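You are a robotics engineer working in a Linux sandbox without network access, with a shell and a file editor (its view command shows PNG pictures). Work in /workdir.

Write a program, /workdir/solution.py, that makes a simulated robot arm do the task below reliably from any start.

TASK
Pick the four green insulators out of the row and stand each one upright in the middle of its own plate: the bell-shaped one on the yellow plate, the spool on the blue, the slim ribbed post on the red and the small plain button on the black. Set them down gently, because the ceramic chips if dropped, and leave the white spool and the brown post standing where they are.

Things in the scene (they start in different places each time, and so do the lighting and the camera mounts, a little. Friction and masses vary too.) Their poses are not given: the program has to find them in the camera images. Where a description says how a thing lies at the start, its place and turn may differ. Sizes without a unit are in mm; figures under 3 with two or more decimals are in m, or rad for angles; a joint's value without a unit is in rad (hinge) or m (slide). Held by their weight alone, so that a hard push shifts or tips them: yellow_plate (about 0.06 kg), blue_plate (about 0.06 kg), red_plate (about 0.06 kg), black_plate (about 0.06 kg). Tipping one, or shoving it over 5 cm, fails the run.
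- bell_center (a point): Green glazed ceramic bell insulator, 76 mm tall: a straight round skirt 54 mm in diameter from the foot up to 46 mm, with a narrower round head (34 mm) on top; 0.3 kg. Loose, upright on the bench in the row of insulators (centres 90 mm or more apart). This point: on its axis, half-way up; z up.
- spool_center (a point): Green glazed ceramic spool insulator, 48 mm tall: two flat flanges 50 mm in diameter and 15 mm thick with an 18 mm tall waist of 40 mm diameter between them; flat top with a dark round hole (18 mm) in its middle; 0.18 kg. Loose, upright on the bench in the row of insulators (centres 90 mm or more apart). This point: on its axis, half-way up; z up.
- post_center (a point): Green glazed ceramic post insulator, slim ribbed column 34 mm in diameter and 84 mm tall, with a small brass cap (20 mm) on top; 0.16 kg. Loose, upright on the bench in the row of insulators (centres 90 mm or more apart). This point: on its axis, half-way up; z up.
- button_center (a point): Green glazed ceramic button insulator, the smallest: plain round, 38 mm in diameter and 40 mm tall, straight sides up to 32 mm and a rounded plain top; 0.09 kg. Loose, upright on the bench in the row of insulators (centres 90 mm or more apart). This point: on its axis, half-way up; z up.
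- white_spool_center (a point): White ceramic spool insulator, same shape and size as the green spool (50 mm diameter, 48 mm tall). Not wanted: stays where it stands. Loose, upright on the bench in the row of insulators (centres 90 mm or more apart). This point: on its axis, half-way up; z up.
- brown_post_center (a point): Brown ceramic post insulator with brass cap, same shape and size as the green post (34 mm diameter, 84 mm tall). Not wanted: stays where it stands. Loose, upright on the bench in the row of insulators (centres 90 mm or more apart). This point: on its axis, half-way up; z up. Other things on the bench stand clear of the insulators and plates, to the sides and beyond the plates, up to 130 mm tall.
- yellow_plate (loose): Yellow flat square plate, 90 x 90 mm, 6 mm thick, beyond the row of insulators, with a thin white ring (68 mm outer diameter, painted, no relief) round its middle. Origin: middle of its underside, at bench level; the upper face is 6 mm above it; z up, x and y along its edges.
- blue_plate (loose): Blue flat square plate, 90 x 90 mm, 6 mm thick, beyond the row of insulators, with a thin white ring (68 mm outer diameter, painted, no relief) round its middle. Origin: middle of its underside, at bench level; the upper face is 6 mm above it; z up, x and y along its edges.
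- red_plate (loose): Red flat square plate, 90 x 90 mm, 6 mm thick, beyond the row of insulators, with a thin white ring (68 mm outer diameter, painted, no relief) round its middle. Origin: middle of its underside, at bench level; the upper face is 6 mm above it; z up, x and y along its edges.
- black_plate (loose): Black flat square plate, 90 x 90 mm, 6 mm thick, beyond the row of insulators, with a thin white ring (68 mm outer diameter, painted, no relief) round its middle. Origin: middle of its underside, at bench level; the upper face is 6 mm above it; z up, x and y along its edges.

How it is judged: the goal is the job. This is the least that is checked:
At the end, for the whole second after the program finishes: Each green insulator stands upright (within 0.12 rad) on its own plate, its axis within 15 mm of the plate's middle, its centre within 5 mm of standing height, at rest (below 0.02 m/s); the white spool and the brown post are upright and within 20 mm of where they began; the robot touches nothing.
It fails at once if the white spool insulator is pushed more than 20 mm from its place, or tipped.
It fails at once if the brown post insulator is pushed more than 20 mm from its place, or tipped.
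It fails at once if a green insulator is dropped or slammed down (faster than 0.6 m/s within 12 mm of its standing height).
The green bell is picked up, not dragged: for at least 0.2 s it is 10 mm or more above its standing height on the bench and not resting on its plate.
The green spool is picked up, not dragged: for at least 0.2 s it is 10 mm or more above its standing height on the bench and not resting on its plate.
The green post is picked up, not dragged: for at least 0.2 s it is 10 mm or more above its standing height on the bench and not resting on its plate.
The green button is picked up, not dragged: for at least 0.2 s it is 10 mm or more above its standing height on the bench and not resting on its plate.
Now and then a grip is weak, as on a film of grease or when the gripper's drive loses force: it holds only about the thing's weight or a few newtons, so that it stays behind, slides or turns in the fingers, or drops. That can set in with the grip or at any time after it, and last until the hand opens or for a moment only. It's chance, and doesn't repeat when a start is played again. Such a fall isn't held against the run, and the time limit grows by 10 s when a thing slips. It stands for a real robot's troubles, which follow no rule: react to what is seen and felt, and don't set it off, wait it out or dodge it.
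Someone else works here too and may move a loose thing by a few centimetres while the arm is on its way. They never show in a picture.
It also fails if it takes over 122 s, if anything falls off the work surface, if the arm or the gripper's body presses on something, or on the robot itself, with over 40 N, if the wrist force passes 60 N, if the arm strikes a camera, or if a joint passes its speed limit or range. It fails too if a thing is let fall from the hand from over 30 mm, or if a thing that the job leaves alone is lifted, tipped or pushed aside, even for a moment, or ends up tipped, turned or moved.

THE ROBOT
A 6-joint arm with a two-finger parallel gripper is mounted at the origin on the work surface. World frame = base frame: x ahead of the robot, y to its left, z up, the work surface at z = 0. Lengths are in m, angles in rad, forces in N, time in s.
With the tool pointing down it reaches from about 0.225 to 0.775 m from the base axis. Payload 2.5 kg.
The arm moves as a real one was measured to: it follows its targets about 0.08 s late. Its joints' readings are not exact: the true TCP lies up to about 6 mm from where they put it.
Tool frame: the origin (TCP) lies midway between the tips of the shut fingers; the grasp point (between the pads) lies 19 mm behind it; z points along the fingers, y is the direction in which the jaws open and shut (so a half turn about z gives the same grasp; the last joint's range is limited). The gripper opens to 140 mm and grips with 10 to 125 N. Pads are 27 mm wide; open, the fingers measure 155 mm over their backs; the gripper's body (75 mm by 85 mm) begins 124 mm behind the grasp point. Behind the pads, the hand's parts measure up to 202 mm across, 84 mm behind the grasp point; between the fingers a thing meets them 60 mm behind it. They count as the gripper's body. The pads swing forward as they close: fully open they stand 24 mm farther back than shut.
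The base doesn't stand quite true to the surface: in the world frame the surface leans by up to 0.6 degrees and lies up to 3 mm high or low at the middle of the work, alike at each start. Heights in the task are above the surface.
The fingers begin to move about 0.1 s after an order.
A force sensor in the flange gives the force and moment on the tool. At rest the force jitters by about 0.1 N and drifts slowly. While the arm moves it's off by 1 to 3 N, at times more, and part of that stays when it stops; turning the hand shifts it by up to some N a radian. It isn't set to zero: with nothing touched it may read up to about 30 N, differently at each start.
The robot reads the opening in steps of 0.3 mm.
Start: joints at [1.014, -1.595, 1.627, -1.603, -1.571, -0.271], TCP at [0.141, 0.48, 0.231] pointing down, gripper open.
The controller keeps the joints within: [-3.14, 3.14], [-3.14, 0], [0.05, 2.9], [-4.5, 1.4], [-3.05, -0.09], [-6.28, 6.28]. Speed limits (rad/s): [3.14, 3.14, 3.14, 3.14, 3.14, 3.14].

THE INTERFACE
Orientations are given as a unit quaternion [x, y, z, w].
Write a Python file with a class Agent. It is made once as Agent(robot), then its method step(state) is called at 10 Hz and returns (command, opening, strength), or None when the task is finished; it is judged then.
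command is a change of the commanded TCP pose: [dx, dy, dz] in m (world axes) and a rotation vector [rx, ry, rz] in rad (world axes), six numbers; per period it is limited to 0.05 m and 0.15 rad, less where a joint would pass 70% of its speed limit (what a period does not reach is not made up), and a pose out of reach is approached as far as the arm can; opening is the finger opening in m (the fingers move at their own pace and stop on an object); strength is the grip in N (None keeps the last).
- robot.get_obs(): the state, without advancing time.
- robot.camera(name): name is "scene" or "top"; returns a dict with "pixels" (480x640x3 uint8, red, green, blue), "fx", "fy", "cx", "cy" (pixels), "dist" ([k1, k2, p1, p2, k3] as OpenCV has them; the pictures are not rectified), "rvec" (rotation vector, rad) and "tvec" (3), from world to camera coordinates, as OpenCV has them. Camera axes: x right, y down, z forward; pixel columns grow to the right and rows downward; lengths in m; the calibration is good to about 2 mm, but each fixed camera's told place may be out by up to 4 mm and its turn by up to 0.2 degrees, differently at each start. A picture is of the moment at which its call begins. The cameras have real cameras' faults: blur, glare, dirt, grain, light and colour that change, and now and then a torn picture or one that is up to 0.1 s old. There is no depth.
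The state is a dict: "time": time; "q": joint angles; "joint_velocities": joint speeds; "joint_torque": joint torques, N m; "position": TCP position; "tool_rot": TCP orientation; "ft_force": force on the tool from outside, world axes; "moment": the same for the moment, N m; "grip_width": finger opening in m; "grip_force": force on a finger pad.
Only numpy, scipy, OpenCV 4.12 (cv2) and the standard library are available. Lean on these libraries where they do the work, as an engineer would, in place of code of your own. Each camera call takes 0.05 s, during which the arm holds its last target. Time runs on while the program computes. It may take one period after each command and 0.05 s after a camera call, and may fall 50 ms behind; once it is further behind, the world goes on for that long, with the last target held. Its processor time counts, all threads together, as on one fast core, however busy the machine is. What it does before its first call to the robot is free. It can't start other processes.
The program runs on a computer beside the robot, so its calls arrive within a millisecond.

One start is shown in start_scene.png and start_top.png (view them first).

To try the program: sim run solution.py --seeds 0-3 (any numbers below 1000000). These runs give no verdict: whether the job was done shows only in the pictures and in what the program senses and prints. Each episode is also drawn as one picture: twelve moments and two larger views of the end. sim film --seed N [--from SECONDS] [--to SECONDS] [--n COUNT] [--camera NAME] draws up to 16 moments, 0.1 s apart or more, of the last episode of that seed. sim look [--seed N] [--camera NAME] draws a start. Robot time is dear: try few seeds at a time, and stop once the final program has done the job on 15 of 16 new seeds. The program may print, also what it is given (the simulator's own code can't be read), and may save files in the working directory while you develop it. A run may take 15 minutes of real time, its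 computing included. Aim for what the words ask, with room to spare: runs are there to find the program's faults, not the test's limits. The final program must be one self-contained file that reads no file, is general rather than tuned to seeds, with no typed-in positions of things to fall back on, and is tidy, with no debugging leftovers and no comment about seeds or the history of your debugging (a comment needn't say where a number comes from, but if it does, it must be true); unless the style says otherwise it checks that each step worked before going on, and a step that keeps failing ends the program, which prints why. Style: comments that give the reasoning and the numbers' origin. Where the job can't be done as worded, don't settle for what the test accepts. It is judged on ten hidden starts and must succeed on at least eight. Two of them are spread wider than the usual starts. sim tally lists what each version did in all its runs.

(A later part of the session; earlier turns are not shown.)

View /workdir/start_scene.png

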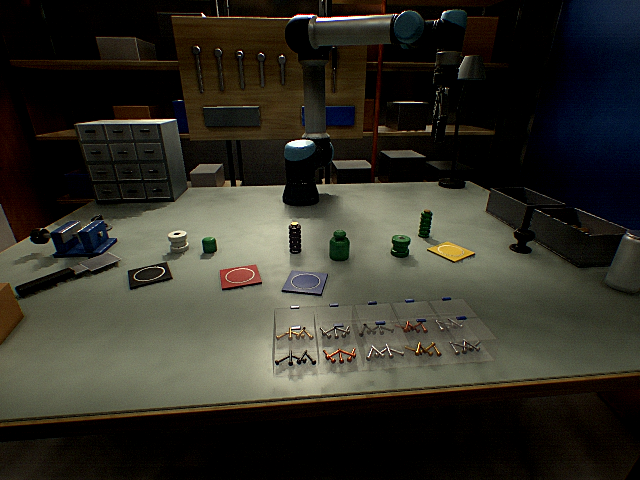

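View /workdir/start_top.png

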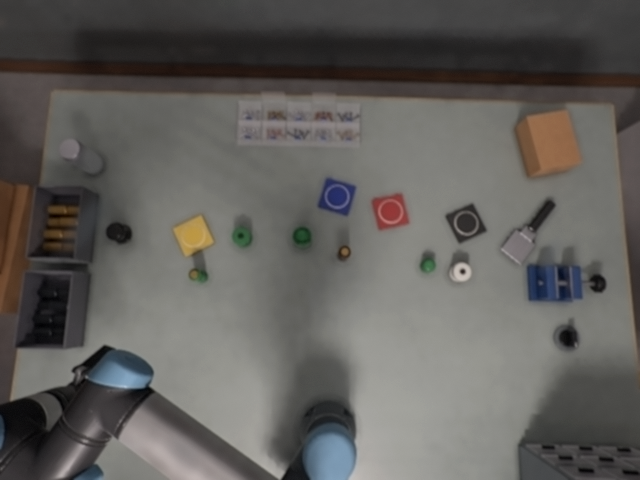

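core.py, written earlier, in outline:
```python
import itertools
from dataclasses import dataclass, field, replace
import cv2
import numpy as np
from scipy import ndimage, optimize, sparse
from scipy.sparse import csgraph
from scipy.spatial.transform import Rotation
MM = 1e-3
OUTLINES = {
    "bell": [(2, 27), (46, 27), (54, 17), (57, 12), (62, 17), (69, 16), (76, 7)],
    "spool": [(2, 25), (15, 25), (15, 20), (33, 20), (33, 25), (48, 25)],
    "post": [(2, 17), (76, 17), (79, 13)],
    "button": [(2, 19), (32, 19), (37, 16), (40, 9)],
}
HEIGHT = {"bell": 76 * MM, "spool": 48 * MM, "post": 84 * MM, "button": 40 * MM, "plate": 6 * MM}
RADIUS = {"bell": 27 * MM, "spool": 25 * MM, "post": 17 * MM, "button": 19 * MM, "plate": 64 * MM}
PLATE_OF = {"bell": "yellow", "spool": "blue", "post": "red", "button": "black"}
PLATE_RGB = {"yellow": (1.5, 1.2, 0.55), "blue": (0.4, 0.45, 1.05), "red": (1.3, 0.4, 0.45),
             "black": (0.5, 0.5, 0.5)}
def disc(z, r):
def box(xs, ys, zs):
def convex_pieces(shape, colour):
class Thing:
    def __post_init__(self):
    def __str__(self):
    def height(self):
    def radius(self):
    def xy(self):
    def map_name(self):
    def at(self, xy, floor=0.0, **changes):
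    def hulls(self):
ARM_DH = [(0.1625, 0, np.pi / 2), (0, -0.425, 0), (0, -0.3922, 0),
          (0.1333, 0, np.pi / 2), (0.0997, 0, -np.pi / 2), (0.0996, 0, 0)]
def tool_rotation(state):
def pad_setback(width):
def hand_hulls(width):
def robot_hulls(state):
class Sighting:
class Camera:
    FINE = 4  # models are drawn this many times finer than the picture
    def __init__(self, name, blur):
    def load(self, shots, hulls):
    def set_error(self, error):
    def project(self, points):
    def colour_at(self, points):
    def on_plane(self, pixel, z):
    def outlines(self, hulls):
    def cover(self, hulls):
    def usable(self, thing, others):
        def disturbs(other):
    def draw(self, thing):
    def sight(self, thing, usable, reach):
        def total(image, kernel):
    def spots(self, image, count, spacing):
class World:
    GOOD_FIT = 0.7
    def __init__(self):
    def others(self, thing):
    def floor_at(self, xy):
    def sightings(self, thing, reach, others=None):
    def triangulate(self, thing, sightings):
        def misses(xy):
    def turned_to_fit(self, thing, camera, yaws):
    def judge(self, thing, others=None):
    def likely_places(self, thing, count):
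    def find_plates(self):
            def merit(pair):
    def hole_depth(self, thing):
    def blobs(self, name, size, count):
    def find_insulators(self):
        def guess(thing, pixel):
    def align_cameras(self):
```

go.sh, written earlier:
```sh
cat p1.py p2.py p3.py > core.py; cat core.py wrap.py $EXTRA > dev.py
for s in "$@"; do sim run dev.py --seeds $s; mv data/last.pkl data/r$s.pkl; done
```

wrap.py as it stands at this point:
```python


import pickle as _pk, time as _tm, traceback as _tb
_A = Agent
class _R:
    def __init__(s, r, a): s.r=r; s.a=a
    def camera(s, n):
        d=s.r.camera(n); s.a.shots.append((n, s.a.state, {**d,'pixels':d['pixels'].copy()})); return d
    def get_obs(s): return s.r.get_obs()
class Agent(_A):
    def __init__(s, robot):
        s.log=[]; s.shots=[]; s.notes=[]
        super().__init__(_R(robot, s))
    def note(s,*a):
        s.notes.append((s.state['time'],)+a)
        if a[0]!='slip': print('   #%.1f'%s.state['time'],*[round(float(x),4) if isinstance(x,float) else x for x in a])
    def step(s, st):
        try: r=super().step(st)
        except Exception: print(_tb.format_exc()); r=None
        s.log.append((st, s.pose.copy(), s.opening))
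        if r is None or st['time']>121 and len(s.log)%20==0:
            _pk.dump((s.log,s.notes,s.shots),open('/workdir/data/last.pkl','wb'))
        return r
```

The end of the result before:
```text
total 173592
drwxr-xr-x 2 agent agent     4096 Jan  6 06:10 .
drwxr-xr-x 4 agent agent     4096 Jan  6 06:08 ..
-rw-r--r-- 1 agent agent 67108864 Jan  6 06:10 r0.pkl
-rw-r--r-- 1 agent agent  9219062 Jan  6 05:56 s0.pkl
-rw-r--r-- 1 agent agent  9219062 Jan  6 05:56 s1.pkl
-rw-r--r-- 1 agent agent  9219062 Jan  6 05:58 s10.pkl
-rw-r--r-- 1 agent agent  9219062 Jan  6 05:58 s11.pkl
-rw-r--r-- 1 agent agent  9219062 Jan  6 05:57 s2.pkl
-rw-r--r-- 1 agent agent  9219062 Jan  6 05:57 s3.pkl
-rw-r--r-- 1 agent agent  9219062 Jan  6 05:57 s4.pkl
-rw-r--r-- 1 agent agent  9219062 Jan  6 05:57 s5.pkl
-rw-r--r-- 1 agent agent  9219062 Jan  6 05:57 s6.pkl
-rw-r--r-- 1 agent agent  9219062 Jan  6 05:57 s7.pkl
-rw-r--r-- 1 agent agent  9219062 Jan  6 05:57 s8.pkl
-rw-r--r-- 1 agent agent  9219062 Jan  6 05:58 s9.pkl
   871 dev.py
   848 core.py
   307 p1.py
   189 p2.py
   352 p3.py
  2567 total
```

```bash
cd /workdir; rm data/r0.pkl
python3 - <<'E'
w=open('wrap.py').read()
w=w.replace("d['pixels'].copy()","cv2.imencode('.jpg',d['pixels'],[cv2.IMWRITE_JPEG_QUALITY,88,cv2.IMWRITE_JPEG_SAMPLING_FACTOR,cv2.IMWRITE_JPEG_SAMPLING_FACTOR_444])[1]").replace("s.notes,s.shots)","s.notes,s.shots[-380:])")
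open('wrap.py','w').write(w)
E
python3 -c "import matplotlib; print(matplotlib.__version__)"; time bash go.sh 1 3 4 6
```

```text
seed 1: ran (50.53 s, 1.07 s of it while the program computed)
  peaks (forces smoothed over 0.04 s; joint_speed as a share of its limit): {'wrist_N': 16.52, 'joint_speed': 0.29}
  printed:
       #0.0 pick green bell [0.468 0.183] -0.1745 0.1185
       #6.1 width 0.0525
       #7.0 carry [0.528 0.292] -0.3491 0.1303 0.1137
       #8.6 down
       #10.2 touch True 0.0059
       #11.8 placed 0.0016 [-1.5  0.1]
       #11.8 pick green spool [ 0.512 -0.141] -0.0873 0.0336
       #16.2 width 0.0486
       #17.0 carry [ 0.672 -0.002] -0.0873 0.0398 0.0291
       #19.1 down
       #20.6 touch True 0.0057
       #22.1 placed 0.0028 [-1.7  2.2]
       #22.1 pick green post [0.391 0.417] -0.3491 0.1263
       #26.9 width 0.0331
       #27.6 carry [ 0.609 -0.335] 0.3491 0.1642 0.0467
       #34.4 down
       #35.9 touch True 0.0073
       #37.3 placed 0.007 [-5.8  3.9]
       #37.3 pick green button [ 0.448 -0.105] 0.1745 0.1791
       #41.3 width 0.0359
       #42.1 carry [0.523 0.012] 0.0 0.0562 0.0732
       #43.8 down
       #45.3 touch True 0.0058
       #46.9 placed 0.0023 [0.2 2.4]
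    bell 0.0008418120585821917 0.0009182167364948951 [-0.1 -0.5]
    spool 0.0010290052640351433 0.001051752910281557 [-1.4  1.8]
    post 0.0007875760644386625 0.0009275289116415375 [-7.1  4.1]
    button 0.0016038499885180338 0.003202546976294015 [1.3 3.3]
seed 1 drawn, picture: /workdir/pics/film_14_1.png
1 run
seed 3: ran (51.21 s, 1.41 s of it while the program computed)
  peaks (forces smoothed over 0.04 s; joint_speed as a share of its limit): {'wrist_N': 18.26, 'joint_speed': 0.37}; upsets: ['bell was moved 25 mm at 3.7 s']
  printed:
       #0.0 pick green bell [ 0.456 -0.223] -0.4363 0.0267
    4.7 s: the green bell is now at [ 0.443 -0.201]
       #4.7 pick green bell [ 0.443 -0.201] -1.8326 0.0208
       #9.4 width 0.0528
       #10.2 carry [ 0.528 -0.059] 0.0 0.0616 0.023
       #13.9 down
       #15.5 touch True 0.006
       #17.1 placed 0.0074 [-7.2  0.2]
       #17.1 pick green spool [0.526 0.11 ] -0.0873 0.0399
       #20.9 width 0.0486
       #21.6 carry [0.679 0.001] -0.0873 0.1067 0.0478
       #23.6 down
       #25.1 touch True 0.0062
       #26.6 placed 0.0004 [ 0.2 -0.4]
       #26.6 pick green post [ 0.424 -0.137] 0.0873 0.0535
       #30.8 width 0.0331
       #31.6 carry [ 0.595 -0.19 ] 0.1745 0.0703 0.0516
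       #33.6 down
       #35.2 touch True 0.0059
       #36.6 placed 0.0021 [-1.9  1.4]
       #36.6 pick green button [0.45  0.045] 0.0 0.034
       #40.6 width 0.0359
       #41.5 carry [0.588 0.321] -0.3491 0.1314 0.0589
       #44.3 down
       #45.9 touch True 0.0054
       #47.5 placed 0.0054 [ 1.2 -5. ]
    bell 0.0031297186122263513 0.0005237618354016607 [-3.7  0. ]
    spool 0.0006017554567754513 0.001139539607317089 [ 0.9 -0.8]
    post 0.00026268997522521474 0.0005056555878939349 [-2.2  1.3]
    button 0.001795334677125118 0.0015502076330337685 [-0.1 -5.1]
seed 3 drawn, picture: /workdir/pics/film_15_3.png
1 run
seed 4: ran (57.16 s, 0.71 s of it while the program computed)
  peaks (forces smoothed over 0.04 s; joint_speed as a share of its limit): {'wrist_N': 16.71, 'joint_speed': 0.41}
  printed:
       #0.0 pick green bell [ 0.468 -0.167] -0.3491 0.0344
       #6.4 width 0.0525
       #7.3 carry [ 0.666 -0.113] 0.0873 0.1204 0.0311
       #9.7 down
       #11.3 touch True 0.0059
       #12.8 placed 0.0029 [-0.3  2.8]
       #12.8 pick green spool [ 0.524 -0.228] 1.2217 0.0322
       #17.2 width 0.0484
       #18.0 carry [0.682 0.095] -0.0873 0.107 0.0359
       #22.0 down
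       #23.7 touch True 0.0053
       #25.2 placed 0.0061 [-5.9  1.3]
       #25.2 pick green post [ 0.534 -0.306] 0.2618 0.1607
       #29.7 width 0.0331
       #30.5 carry [0.499 0.398] -0.4363 0.0572 0.0342
       #36.3 down
       #38.0 touch True 0.0048
       #39.5 placed 0.003 [-2.8 -0.7]
       #39.5 pick green button [0.575 0.277] -0.4363 0.085
       #43.1 width 0.0359
       #43.9 carry [ 0.597 -0.395] 0.4363 0.2023 0.0477
       #49.4 down
       #50.8 touch True 0.0079
       #52.4 placed 0.0062 [-1.5  6.1]
    bell 0.0009272436999558213 0.0005017931165845163 [1.1 2.7]
    spool 0.0006834499477176716 0.0011390483095026123 [-7.6  1.1]
    post 0.0005001034498833308 0.000977221978641387 [-3.2  0.2]
    button 0.0005071249027483716 0.0013833999667369743 [-1.6  5.8]
seed 4 drawn, picture: /workdir/pics/film_16_4.png
1 run
seed 6: ran (49.48 s, 1.18 s of it while the program computed)
  peaks (forces smoothed over 0.04 s; joint_speed as a share of its limit): {'wrist_N': 15.74, 'joint_speed': 0.27}
  printed:
       #0.0 pick green bell [ 0.572 -0.235] 0.3491 0.0902
       #6.9 width 0.0525
       #7.6 carry [0.654 0.045] 0.0 0.1469 0.0719
       #10.5 down
       #12.7 touch False -0.0019
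       #14.3 placed 0.0051 [ 3.8 -3. ]
       #14.3 pick green spool [0.508 0.3  ] 0.0 0.0344
    15.9 s: the yellow plate is now at [0.688 0.104]
    15.9 s: the green bell is now at [0.648 0.042]
       #15.9 pick green spool [0.508 0.3  ] 0.0 0.0344
       #19.1 width 0.0486
       #19.9 carry [0.611 0.263] -0.3491 0.1312 0.0345
       #21.6 down
       #23.1 touch True 0.0061
       #24.6 placed 0.0048 [-1.6 -4.6]
       #24.6 pick green post [0.472 0.071] -0.1745 0.1165
       #28.6 width 0.0331
       #29.4 carry [ 0.654 -0.144] 0.0873 0.1136 0.0524
       #32.1 down
       #33.8 touch True 0.0062
       #35.2 placed 0.0014 [-1.2 -0.8]
       #35.2 pick green button [ 0.453 -0.268] 0.1745 0.0814
       #39.1 width 0.0359
       #40.0 carry [ 0.547 -0.382] 0.3491 0.182 0.0994
       #41.8 down
       #43.2 touch True 0.0064
       #44.8 placed 0.002 [-0.3  1.8]
    bell 0.0003873459180361801 0.0003409948046272504 [-39.8 -61.4]
    spool 0.0001463409719320989 0.00040823799721566566 [-1.3 -4.5]
    post 0.00046129884208278486 0.0009262822082790317 [-2.2 -0.9]
    button 0.0007488831345317695 0.001086739573039337 [0.1 1.2]
seed 6 drawn, picture: /workdir/pics/film_17_6.png
1 run
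Traceback (most recent call last):
  File "<string>", line 1, in <module>
    import matplotlib; print(matplotlib.__version__)
    ^^^^^^^^^^^^^^^^^
ModuleNotFoundError: No module named 'matplotlib'

real	7m3.572s
user	0m0.125s
sys	0m0.040s
```

```bash
cd /workdir; sim film --seed 6 --from 9 --to 16.5 --n 12 --camera scene; cat > lg.py <<'E'
import pickle,sys,numpy as np
np.set_printoptions(precision=1,suppress=True,linewidth=200)
log,notes,shots=pickle.load(open(f'data/r{sys.argv[1]}.pkl','rb'))
a,b=map(float,sys.argv[2:4]); f0=log[0][0]['ft_force']
for st,pose,op in log:
    if a<=st['time']<=b:
        print('%.2f'%st['time'],st['position']*1e3,'cmdz %.1f'%(pose[2]*1e3),'F',st['ft_force']-f0,'w %.1f g %.1f'%(st['grip_width']*1e3,st['grip_force']),*[' '.join(map(str,n[1:])) for n in notes if n[0]==st['time']])
E
python3 lg.py 6 5 15; python3 lg.py 6 21.5 24
```

```text
picture: /workdir/pics/part_0_6.png
5.09 [ 571.8 -235.2   96. ] cmdz 94.4 F [ 1.2 -2.3 -0.2] w 90.1 g 0.0
5.29 [ 572.  -235.3   95.5] cmdz 89.5 F [ 1.3 -2.2  0.6] w 90.1 g 0.0
5.39 [ 572.  -235.3   93. ] cmdz 81.4 F [ 1.4 -2.   0.7] w 90.1 g 0.0
5.49 [ 572.1 -235.4   87.4] cmdz 71.6 F [ 2.1 -3.2  1.9] w 90.1 g 0.0
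5.59 [ 572.1 -235.3   78.9] cmdz 61.9 F [ 2.1 -2.2  1.3] w 90.1 g 0.0
5.69 [ 572.  -235.3   69.2] cmdz 52.1 F [ 0.6 -1.5  1.3] w 90.1 g 0.0
5.79 [ 572.  -235.3   59.5] cmdz 42.4 F [ 0.5 -3.   0.7] w 90.1 g 0.0
5.89 [ 572.  -235.3   49.7] cmdz 32.6 F [ 2.5 -3.1  0.3] w 90.1 g 0.0
5.99 [ 572.  -235.3   39.9] cmdz 24.5 F [ 1.4 -1.3  0.5] w 90.1 g 0.0
6.09 [ 571.9 -235.3   30.7] cmdz 19.6 F [ 0.5 -3.   1.8] w 90.1 g 0.0
6.19 [ 571.8 -235.2   23.4] cmdz 18.0 F [ 0.6 -2.2 -0.2] w 90.1 g 0.0
6.29 [ 571.8 -235.2   19.3] cmdz 18.0 F [ 1.5 -1.9  0.7] w 90.1 g 0.0
6.39 [ 571.8 -235.2   18. ] cmdz 18.0 F [ 1.1 -2.1 -0. ] w 90.1 g 0.0
6.49 [ 571.9 -235.3   18. ] cmdz 18.0 F [ 1.1 -2.2  0.1] w 90.1 g 0.0
6.59 [ 571.9 -235.3   18. ] cmdz 18.0 F [ 1.1 -2.2 -0. ] w 90.1 g 0.0
6.69 [ 571.9 -235.3   18. ] cmdz 18.0 F [ 0.9 -2.6 -0.3] w 67.6 g 0.0
6.79 [ 572.1 -235.4   18.3] cmdz 18.0 F [ 1.3 -1.6  2. ] w 52.5 g 25.5
6.89 [ 572.1 -235.4   18.3] cmdz 19.2 F [ 1.3 -1.8  2.5] w 52.5 g 25.5 width 0.052542 slip green bell [-0.7  1. ] 0.96 0.49
7.04 [ 571.9 -235.3   18.4] cmdz 22.9 F [ 0.9 -2.1 -1.3] w 53.4 g 13.8
7.14 [ 571.8 -235.2   20.1] cmdz 29.0 F [ 1.6 -2.6 -0.3] w 53.4 g 4.5
7.24 [ 571.8 -235.3   24.4] cmdz 35.1 F [ 1.2 -2.3 -1.5] w 53.1 g 5.9
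7.34 [ 571.8 -235.3   30.4] cmdz 38.8 F [ 1.4 -2.9 -0.6] w 52.5 g 11.2
7.44 [ 571.9 -235.2   35.8] cmdz 40.0 F [ 1.9 -2.2 -0.6] w 52.5 g 11.5
7.54 [ 572.  -235.3   38.9] cmdz 40.0 F [ 2.  -2.5 -1.3] w 52.3 g 11.5
7.64 [ 571.9 -235.2   39.9] cmdz 40.0 F [ 2.  -2.4 -1.3] w 52.3 g 11.5 slip green bell [-1.1 20.5] 0.92 0.62 carry [0.7 0. ] 0.0 0.14694344471661563 0.07194807636631306
7.79 [ 571.8 -234.2   39.9] cmdz 40.0 F [ 1.9 -3.4 -0.3] w 52.3 g 11.5 slip green bell [-1.5 20.1] 0.92 0.61
7.94 [ 571.2 -228.7   39.9] cmdz 40.0 F [ 2.  -4.4 -0.2] w 52.3 g 11.5 slip green bell [-1.7 20.4] 0.92 0.62
8.09 [ 570.5 -216.2   39.9] cmdz 40.0 F [ 1.8 -5.4 -0.7] w 52.3 g 11.5 slip green bell [-1.5 20.1] 0.92 0.68
8.24 [ 570.1 -197.8   39.9] cmdz 40.0 F [ 2.4 -4.1 -2.3] w 52.3 g 11.5 slip green bell [-9.8 18.2] 0.91 0.78
8.39 [ 570.  -176.8   39.9] cmdz 40.0 F [ 0.9 -4.8 -1.3] w 52.3 g 11.5 slip green bell [-1.6 19.9] 0.93 0.8
8.54 [ 570.  -156.3   40. ] cmdz 40.0 F [ 1.7 -4.1  0. ] w 52.3 g 11.5 slip green bell [-1.6 20. ] 0.91 0.79
8.69 [ 570.2 -136.9   39.9] cmdz 40.0 F [ 0.9 -5.1  0.7] w 52.3 g 11.5 slip green bell [-1.1 19.1] 0.93 0.79
8.84 [ 571.9 -117.8   40. ] cmdz 40.0 F [ 1.4 -5.3  0.1] w 52.3 g 11.5 slip green bell [-0.5 18.8] 0.92 0.79
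8.99 [576.7 -99.2  39.9] cmdz 40.0 F [ 1.4 -4.5 -0.3] w 52.3 g 11.5 slip green bell [-1.4 18.7] 0.94 0.78
9.14 [584.4 -81.5  39.9] cmdz 40.0 F [ 0.2 -4.2  0.5] w 52.3 g 11.5 slip green bell [-2. 19.] 0.92 0.79
9.29 [592.9 -64.2  39.9] cmdz 40.0 F [ 1.3 -5.7 -0.3] w 52.3 g 11.5 slip green bell [-2.9 19.3] 0.91 0.79
9.44 [601.5 -47.   39.9] cmdz 40.0 F [ 1.3 -4.8 -1.1] w 52.3 g 11.5 slip green bell [-2.5 19.8] 0.9 0.81
9.59 [610.2 -29.7  39.9] cmdz 40.0 F [ 1.3 -5.7 -0.6] w 52.3 g 11.5 slip green bell [-2.5 19.3] 0.89 0.81
9.74 [619.1 -12.1  39.9] cmdz 40.0 F [ 0.5 -6.9  0.3] w 52.3 g 11.5 slip green bell [-2.3 19.4] 0.9 0.8
9.89 [628.6   6.6  39.9] cmdz 40.0 F [-0.  -4.6 -1.2] w 52.3 g 11.5 slip green bell [-2.2 19.3] 0.89 0.8
10.04 [638.3  23.9  39.9] cmdz 40.0 F [ 0.5 -4.6 -0.1] w 52.3 g 11.5 slip green bell [-2.8 18.7] 0.89 0.77
10.19 [646.9  36.6  39.9] cmdz 40.0 F [ 0.6 -4.7  0.1] w 52.3 g 11.6 slip green bell [-2.7 18.6] 0.88 0.73
10.34 [652.1  43.1  40. ] cmdz 40.0 F [ 0.3 -4.5  0.4] w 52.3 g 11.6 slip green bell [-2.7 18. ] 0.89 0.71
10.49 [653.7  45.   40. ] cmdz 39.8 F [ 0.9 -4.   0.6] w 52.3 g 11.6 slip green bell [-2.6 17.6] 0.9 0.72 down
10.74 [653.7  45.   39.9] cmdz 39.1 F [ 0.3 -3.9  1.3] w 52.3 g 11.6
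10.84 [653.8  45.   39.7] cmdz 37.9 F [ 1.2 -4.   1.8] w 52.3 g 11.9
10.94 [653.9  45.   38.9] cmdz 36.5 F [ 0.5 -4.3  2. ] w 52.3 g 12.5
11.04 [653.9  45.   37.7] cmdz 35.1 F [ 0.8 -4.   2.6] w 52.3 g 13.4
11.14 [653.9  45.   36.3] cmdz 33.6 F [ 2.  -4.1  1.9] w 52.3 g 14.2
11.24 [653.9  45.   34.9] cmdz 32.2 F [ 1.6 -4.3  2.2] w 52.5 g 11.8
11.34 [653.9  45.   33.4] cmdz 30.8 F [ 1.6 -3.9  2.4] w 52.5 g 11.5
11.44 [653.9  45.   32. ] cmdz 29.4 F [ 1.4 -3.8  1.9] w 52.5 g 11.5
11.54 [653.9  45.   30.6] cmdz 28.0 F [ 1.8 -3.7  2. ] w 52.5 g 11.5
11.64 [653.9  45.   29.2] cmdz 26.6 F [ 1.7 -4.4  1.9] w 52.5 g 11.5
11.74 [653.9  45.   27.8] cmdz 25.2 F [ 1.8 -3.7  2.2] w 52.5 g 11.5
11.84 [653.9  45.   26.4] cmdz 23.8 F [ 2.1 -4.   1.7] w 52.5 g 11.5
11.94 [653.9  45.   25. ] cmdz 22.4 F [ 1.3 -4.4  1.8] w 52.8 g 11.5
12.04 [653.8  45.   23.5] cmdz 20.9 F [ 1.1 -3.4  2. ] w 52.8 g 11.5
12.14 [653.8  45.   22.1] cmdz 19.5 F [ 1.1 -4.4  1.3] w 52.8 g 11.5
12.24 [653.8  44.9  20.7] cmdz 18.1 F [ 1.6 -4.6  1.6] w 52.8 g 11.5
12.34 [653.9  45.   19.3] cmdz 16.9 F [ 1.9 -5.   2.6] w 52.8 g 11.5
12.44 [653.9  44.9  18. ] cmdz 16.2 F [ 1.8 -4.3  2.6] w 52.8 g 11.5
12.54 [653.8  44.9  16.9] cmdz 16.0 F [ 2.1 -4.9  2.6] w 52.8 g 11.5
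12.64 [653.8  44.9  16.3] cmdz 16.0 F [ 2.3 -5.   1.8] w 52.8 g 11.5
12.74 [653.8  44.9  16.1] cmdz 16.0 F [ 2.  -4.8  1.6] w 52.8 g 11.5 touch False -0.0018741481464462778
12.84 [653.9  44.9  16.1] cmdz 16.0 F [ 1.8 -4.5  1.4] w 52.8 g 11.5
12.94 [653.8  44.9  16.1] cmdz 16.0 F [ 1.8 -4.6  1.5] w 52.8 g 11.5 slip green bell [-3.  -5.1] 0.9 0.55
13.09 [653.8  44.9  16.1] cmdz 16.0 F [ 2.  -4.6  1.6] w 52.8 g 11.5
13.19 [653.8  45.1  16. ] cmdz 16.0 F [ 2.  -3.6  0.3] w 75.1 g 0.0
13.29 [653.8  45.1  16. ] cmdz 16.0 F [ 2.2 -3.7  0.3] w 89.8 g 0.0
13.39 [653.8  45.1  16. ] cmdz 19.7 F [ 2.2 -3.9  0.1] w 90.1 g 0.0
13.49 [653.6  45.1  17. ] cmdz 30.9 F [ 1.9 -3.3 -0.6] w 90.1 g 0.0
13.59 [653.4  45.1  22.6] cmdz 49.5 F [ 1.7 -2.1 -0.9] w 90.1 g 0.0
13.69 [653.5  45.1  35.6] cmdz 71.8 F [ 1.7 -3.8 -1.8] w 90.1 g 0.0
13.79 [653.7  45.1  55. ] cmdz 94.2 F [ 1.9 -4.6  0.3] w 90.1 g 0.0
13.89 [653.9  45.1  77.2] cmdz 116.5 F [ 2.4 -4.6 -0.1] w 90.1 g 0.0
13.99 [653.9  45.1  99.6] cmdz 135.1 F [ 0.7 -2.  -0.8] w 90.1 g 0.0
14.09 [654.   45.1 121. ] cmdz 146.3 F [ 0.9 -3.  -0.1] w 90.1 g 0.0
14.19 [654.1  45.  137.7] cmdz 150.0 F [ 1.8 -2.6  0.8] w 90.1 g 0.0
14.29 [654.1  45.  147.1] cmdz 150.0 F [ 1.7 -3.1  1.6] w 90.1 g 0.0 placed 0.005073248115739006 [ 3.8 -3. ] pick green spool [0.5 0.3] 0.0 0.03436224177534605
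14.69 [653.2  46.8 149.9] cmdz 150.0 F [ 2.4 -4.6  0.2] w 90.1 g 0.0
14.79 [650.4  55.9 149.8] cmdz 150.0 F [ 1.3 -4.6  0.1] w 85.9 g 0.0
14.89 [643.8  76.4 149.9] cmdz 150.0 F [ 1.4 -4.2  0.4] w 85.9 g 0.0
14.99 [632.6 106.6 149.9] cmdz 150.0 F [ 1.8 -4.7  1.1] w 85.9 g 0.0
21.55 [611.  263.2  35.7] cmdz 35.8 F [ 0.6 -4.2 -1.8] w 48.6 g 25.0 slip green spool [-6.4  1.8] 0.88 0.74 down
21.75 [611.1 263.2  35.7] cmdz 35.0 F [ 0.4 -4.4 -1.3] w 48.6 g 25.0
21.85 [611.1 263.3  35.3] cmdz 33.7 F [ 1.  -4.  -1.8] w 48.6 g 25.0
21.95 [611.1 263.3  34.4] cmdz 32.2 F [ 1.1 -3.5 -1.9] w 48.6 g 25.0
22.05 [611.1 263.2  33.1] cmdz 30.8 F [ 0.7 -4.  -2. ] w 48.6 g 25.0
22.15 [611.  263.3  31.6] cmdz 29.2 F [ 0.8 -4.8 -1.3] w 48.6 g 25.0
22.25 [611.  263.3  30.1] cmdz 27.7 F [ 1.1 -4.3 -1.3] w 48.6 g 25.0
22.35 [611.  263.2  28.6] cmdz 26.2 F [ 0.3 -4.3 -1.5] w 48.6 g 25.0
22.45 [611.  263.3  27.1] cmdz 24.7 F [ 0.7 -4.6 -2.2] w 48.6 g 25.0
22.55 [611.  263.3  25.6] cmdz 23.2 F [ 0.5 -4.  -2.1] w 48.6 g 25.0
22.65 [611.  263.3  24.1] cmdz 21.8 F [ 1.2 -3.8 -2.8] w 48.6 g 25.0
22.75 [611.  263.3  22.6] cmdz 20.2 F [ 1.4 -4.1 -2.3] w 48.6 g 25.0
22.85 [611.  263.3  21.1] cmdz 18.8 F [ 1.1 -4.2 -1.7] w 48.6 g 25.0
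22.95 [611.3 263.3  20. ] cmdz 20.0 F [-2.2 -5.2 10.2] w 48.6 g 25.8
23.05 [611.6 263.3  20.1] cmdz 20.0 F [-0.  -4.8  6.8] w 48.6 g 25.5 touch True 0.006105157085900438
23.15 [611.4 263.3  20.2] cmdz 20.0 F [ 1.5 -4.5  0.7] w 48.6 g 25.2
23.25 [611.3 263.3  20.2] cmdz 20.0 F [ 1.8 -4.6  1.5] w 48.6 g 25.2 slip green spool [-6.3  0.3] 0.88 0.74
23.40 [611.4 263.4  20.2] cmdz 20.0 F [ 1.8 -4.8  1.4] w 48.6 g 25.2
23.50 [611.2 263.3  20. ] cmdz 20.0 F [ 0.8 -4.7  0.6] w 70.9 g 0.0
23.60 [611.2 263.3  20. ] cmdz 20.0 F [ 1.1 -5.   0.9] w 85.9 g 0.0
23.70 [611.2 263.3  20.1] cmdz 23.7 F [ 1.2 -4.9  0.6] w 85.9 g 0.0
23.80 [611.1 263.3  21. ] cmdz 34.5 F [ 1.  -4.   0.5] w 85.9 g 0.0
23.90 [610.9 263.2  26.5] cmdz 52.5 F [ 0.7 -5.3 -1.3] w 85.9 g 0.0
24.00 [610.9 263.2  39. ] cmdz 74.2 F [ 2.3 -3.4 -1.9] w 85.9 g 0.0
```

View /workdir/pics/part_0_6.png

```bash
cd /workdir; cat > sl.py <<'E'
import pickle,sys,numpy as np
for s in sys.argv[1:]:
    log,notes,shots=pickle.load(open(f'data/r{s}.pkl','rb'))
    cur=None
    for n in notes:
        if n[1]=='slip':
            if n[2]!=cur: cur=n[2]; print('\n',s,cur,end=': ')
            print('%d,%d(%d)'%(*n[3].round(),n[4]*100),end=' ')
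E
python3 sl.py 1 3 4 6
python3 - <<'E'
import pickle,cv2,numpy as np,sys
sys.path.insert(0,'/workdir')
from core import *
log,notes,shots=pickle.load(open('/workdir/data/r3.pkl','rb'))
ims=[]
for t0,nm in ((4.5,'scene'),(7.5,'scene'),(9.4,'scene'),(30.8,'scene'),(4.5,'top'),(20,'top'),(33.6,'top'),(44.3,'top')):
    n,st,d=min((s for s in shots if s[0]==nm),key=lambda s:abs(s[1]['time']-t0))
    d=dict(d,pixels=cv2.imdecode(d['pixels'],1)); c=Camera(n,1); c.load([d],robot_hulls(st))
    im=cv2.resize(d['pixels'][:,:,::-1],None,fx=3,fy=3,interpolation=cv2.INTER_CUBIC)
    for o in c.outlines(robot_hulls(st)): cv2.polylines(im,[(o*3+1).astype('i4')],True,(255,0,255),1)
    u,v=(c.project(st['position'])*3).astype(int)
    ims.append(im[max(v-380,0):max(v-380,0)+480,u-240:u+240] if nm=='scene' else cv2.resize(im,(640,480))[:,80:560])
cv2.imwrite('/workdir/pics/z.png',np.vstack([np.hstack(ims[:4]),np.hstack(ims[4:])]))
E
```

View /workdir/pics/z.png

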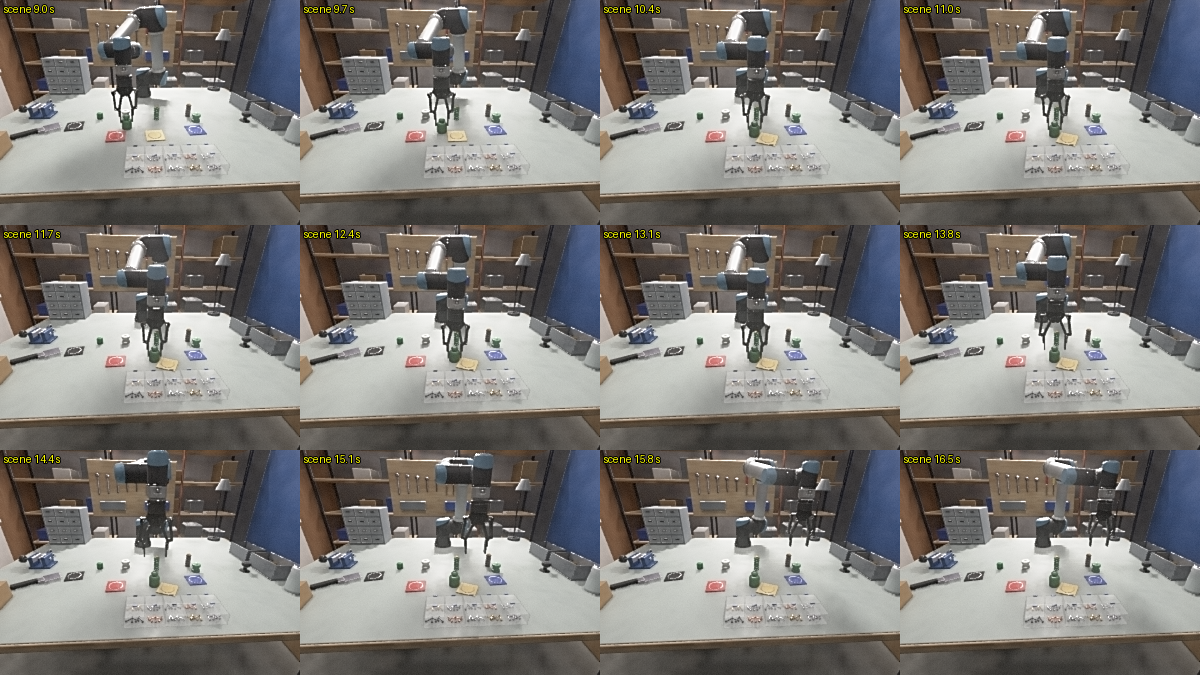

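```text

 1 green bell: 0,0(93) 1,0(96) 1,0(96) -3,-1(95) 0,0(94) 0,0(93) 0,0(92) 0,-1(92) -8,-1(91) -1,0(87) 0,0(88) -3,0(89) -1,0(88) 0,-1(89) 
 1 green spool: 2,2(94) 3,2(94) 3,2(94) 4,2(94) 2,2(93) 0,-2(94) -1,-2(97) 2,1(98) 3,1(96) 2,0(94) 3,1(93) 3,0(89) 2,0(92) 3,0(90) 3,0(90) 2,0(90) 3,-1(91) 
 1 green post: -3,-1(89) -4,-1(87) -4,-1(87) -3,-1(86) -2,-2(88) -3,-1(88) 1,-2(88) 2,-2(94) -2,-2(89) -2,-2(90) -2,-2(91) 0,-2(92) 0,-2(93) 1,-1(94) 1,-2(94) 1,-2(94) 10,-2(93) 2,-2(94) 2,-3(97) 3,-2(97) 2,-2(97) 3,-1(95) 4,0(91) 3,-1(94) 4,-1(94) 4,-1(95) 4,-1(96) 4,-1(97) 4,-1(96) 5,0(98) 4,0(97) 5,0(97) 5,0(98) 5,0(97) 5,1(97) 5,0(97) 5,0(96) 6,1(96) 6,1(95) 6,1(96) 5,1(97) 5,1(96) 5,2(96) 5,0(95) 6,0(94) 6,0(94) 6,0(93) 6,-1(93) 
 1 green button: 2,-1(98) 4,-1(98) 3,-1(98) 3,-1(98) 3,-2(98) 3,0(97) 4,-1(97) 2,-2(97) 3,-1(97) 3,-2(97) 3,-2(97) 2,-1(97) 2,-1(98) 2,-1(98) 
 3 green bell: 1,0(98) 1,1(98) 2,0(98) 1,1(98) 4,-2(98) 1,1(98) 0,-2(98) -1,-1(97) 2,-1(97) 3,-1(95) 2,-1(96) 2,-1(96) 1,-1(96) 1,-1(97) 2,-1(98) 2,-1(97) 2,-1(97) 2,-1(96) 2,-1(95) 2,-1(95) 2,-2(94) 1,-1(94) 0,-1(96) 0,-2(97) 0,-3(97) -1,-3(96) 0,-3(97) 0,-4(97) 
 3 green spool: -2,2(94) -2,3(96) -2,2(96) -2,2(96) -2,3(95) -2,3(96) -2,3(95) -1,3(96) -1,3(98) -1,3(94) -1,4(94) -1,2(94) -2,3(94) -2,4(91) -2,4(92) -1,1(90) 
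 3 green post: 1,1(97) 1,0(98) 1,0(97) 1,0(98) 1,0(98) 1,1(98) 1,0(97) 1,1(97) 1,1(97) 2,-1(97) 1,0(97) 1,0(97) 2,0(97) 2,0(97) 2,0(96) 2,-1(94) 
 3 green button: -1,1(98) -1,2(98) -1,2(98) -4,0(98) -1,2(98) -1,1(97) -7,0(97) -2,1(98) -2,1(98) -2,1(98) -2,1(98) -2,2(98) -3,1(98) -3,1(98) -3,1(98) -3,1(97) -3,2(96) -3,2(96) -4,2(96) -4,3(96) -4,2(96) -4,2(97) 
 4 green bell: 2,1(92) 3,0(92) 3,0(92) 4,0(89) 3,0(91) 3,0(91) 2,0(92) 1,-4(90) 3,0(91) 3,0(89) 4,-4(91) 2,0(92) 2,0(91) 2,0(93) 2,1(91) 3,1(89) 2,1(90) 3,1(90) 3,0(89) 
 4 green spool: -1,-1(94) 0,-2(95) -1,-2(94) 0,-2(95) -1,-2(92) -1,-2(92) -2,-2(95) -2,-2(91) -2,-1(86) 0,-1(83) -1,-2(84) -1,-1(82) 0,-2(84) 0,-2(80) 1,-2(84) 2,-2(81) 2,-2(86) 3,-2(87) -4,-5(88) 4,-3(88) 3,-2(90) 2,-3(92) -5,-4(91) 2,-2(86) 1,-2(90) -1,-2(89) 0,-4(88) 
 4 green post: 6,0(90) 6,0(89) 6,0(91) 6,0(91) 1,-1(92) 5,-1(92) 6,-1(91) 6,-1(91) -3,-1(93) 6,0(91) -6,-2(90) 5,-1(88) 5,-1(89) 4,-1(91) 4,-1(90) 4,-1(91) 4,-2(91) 4,-1(92) -4,-1(96) 3,-2(96) 2,-2(96) 1,-1(97) 1,-2(96) 1,-2(96) 0,-1(96) 0,-2(97) 0,-1(96) 0,-2(97) 0,-1(97) -1,-2(97) -1,-1(97) -1,-1(97) -1,-1(97) -3,-1(97) -3,-1(96) -4,-1(95) -4,-2(96) -4,-2(95) -4,-3(94) -3,-3(96) -3,-2(95) -4,-3(91) 
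 4 green button: -1,1(98) -1,1(98) -1,1(98) -1,2(98) -1,1(98) 0,1(98) 0,1(98) 0,1(98) 5,0(98) 6,0(98) 6,-1(97) 2,0(98) 3,1(97) 1,1(96) 1,0(96) 6,-2(94) 3,0(96) 3,1(94) 3,0(94) 3,1(94) 4,1(92) 4,1(92) 0,3(93) 10,3(90) 6,2(92) 7,1(94) 5,1(93) 6,1(93) 6,1(94) 6,1(94) 6,1(95) 6,1(95) 6,2(95) 6,2(95) 5,2(95) 6,3(94) 6,3(96) 6,3(96) 6,3(96) 6,4(98) 
 6 green bell: -1,1(96) -1,20(92) -2,20(92) -2,20(92) -2,20(92) -10,18(91) -2,20(93) -2,20(91) -1,19(93) 0,19(92) -1,19(94) -2,19(92) -3,19(91) -2,20(90) -2,19(89) -2,19(90) -2,19(89) -3,19(89) -3,19(88) -3,18(89) -3,18(90) -3,-5(90) 
 6 green spool: -4,2(90) -4,2(87) -4,2(88) -6,2(87) -5,2(89) -5,1(91) -5,1(90) -5,1(89) -6,1(88) -6,1(88) -6,1(88) -6,2(88) -6,2(88) -6,0(88) 
 6 green post: -3,-2(95) -4,0(95) -4,0(95) -3,0(95) -3,0(95) -3,0(95) -3,-1(95) 0,-3(94) -2,-1(94) -2,1(94) -1,0(92) -1,0(93) -1,0(94) -1,0(95) -1,-1(94) 0,-1(93) 0,-2(94) -1,-1(93) 0,-1(94) -1,-1(93) 0,-1(91) 
 6 green button: 0,0(98) -1,-1(96) -1,-1(95) -1,-1(96) -2,-1(96) 0,-1(95) -1,-1(97) 0,-1(95) -1,0(96) -1,1(96) 1,1(97) 4,0(96) 0,1(96) 0,2(96) 1,2(95)
```

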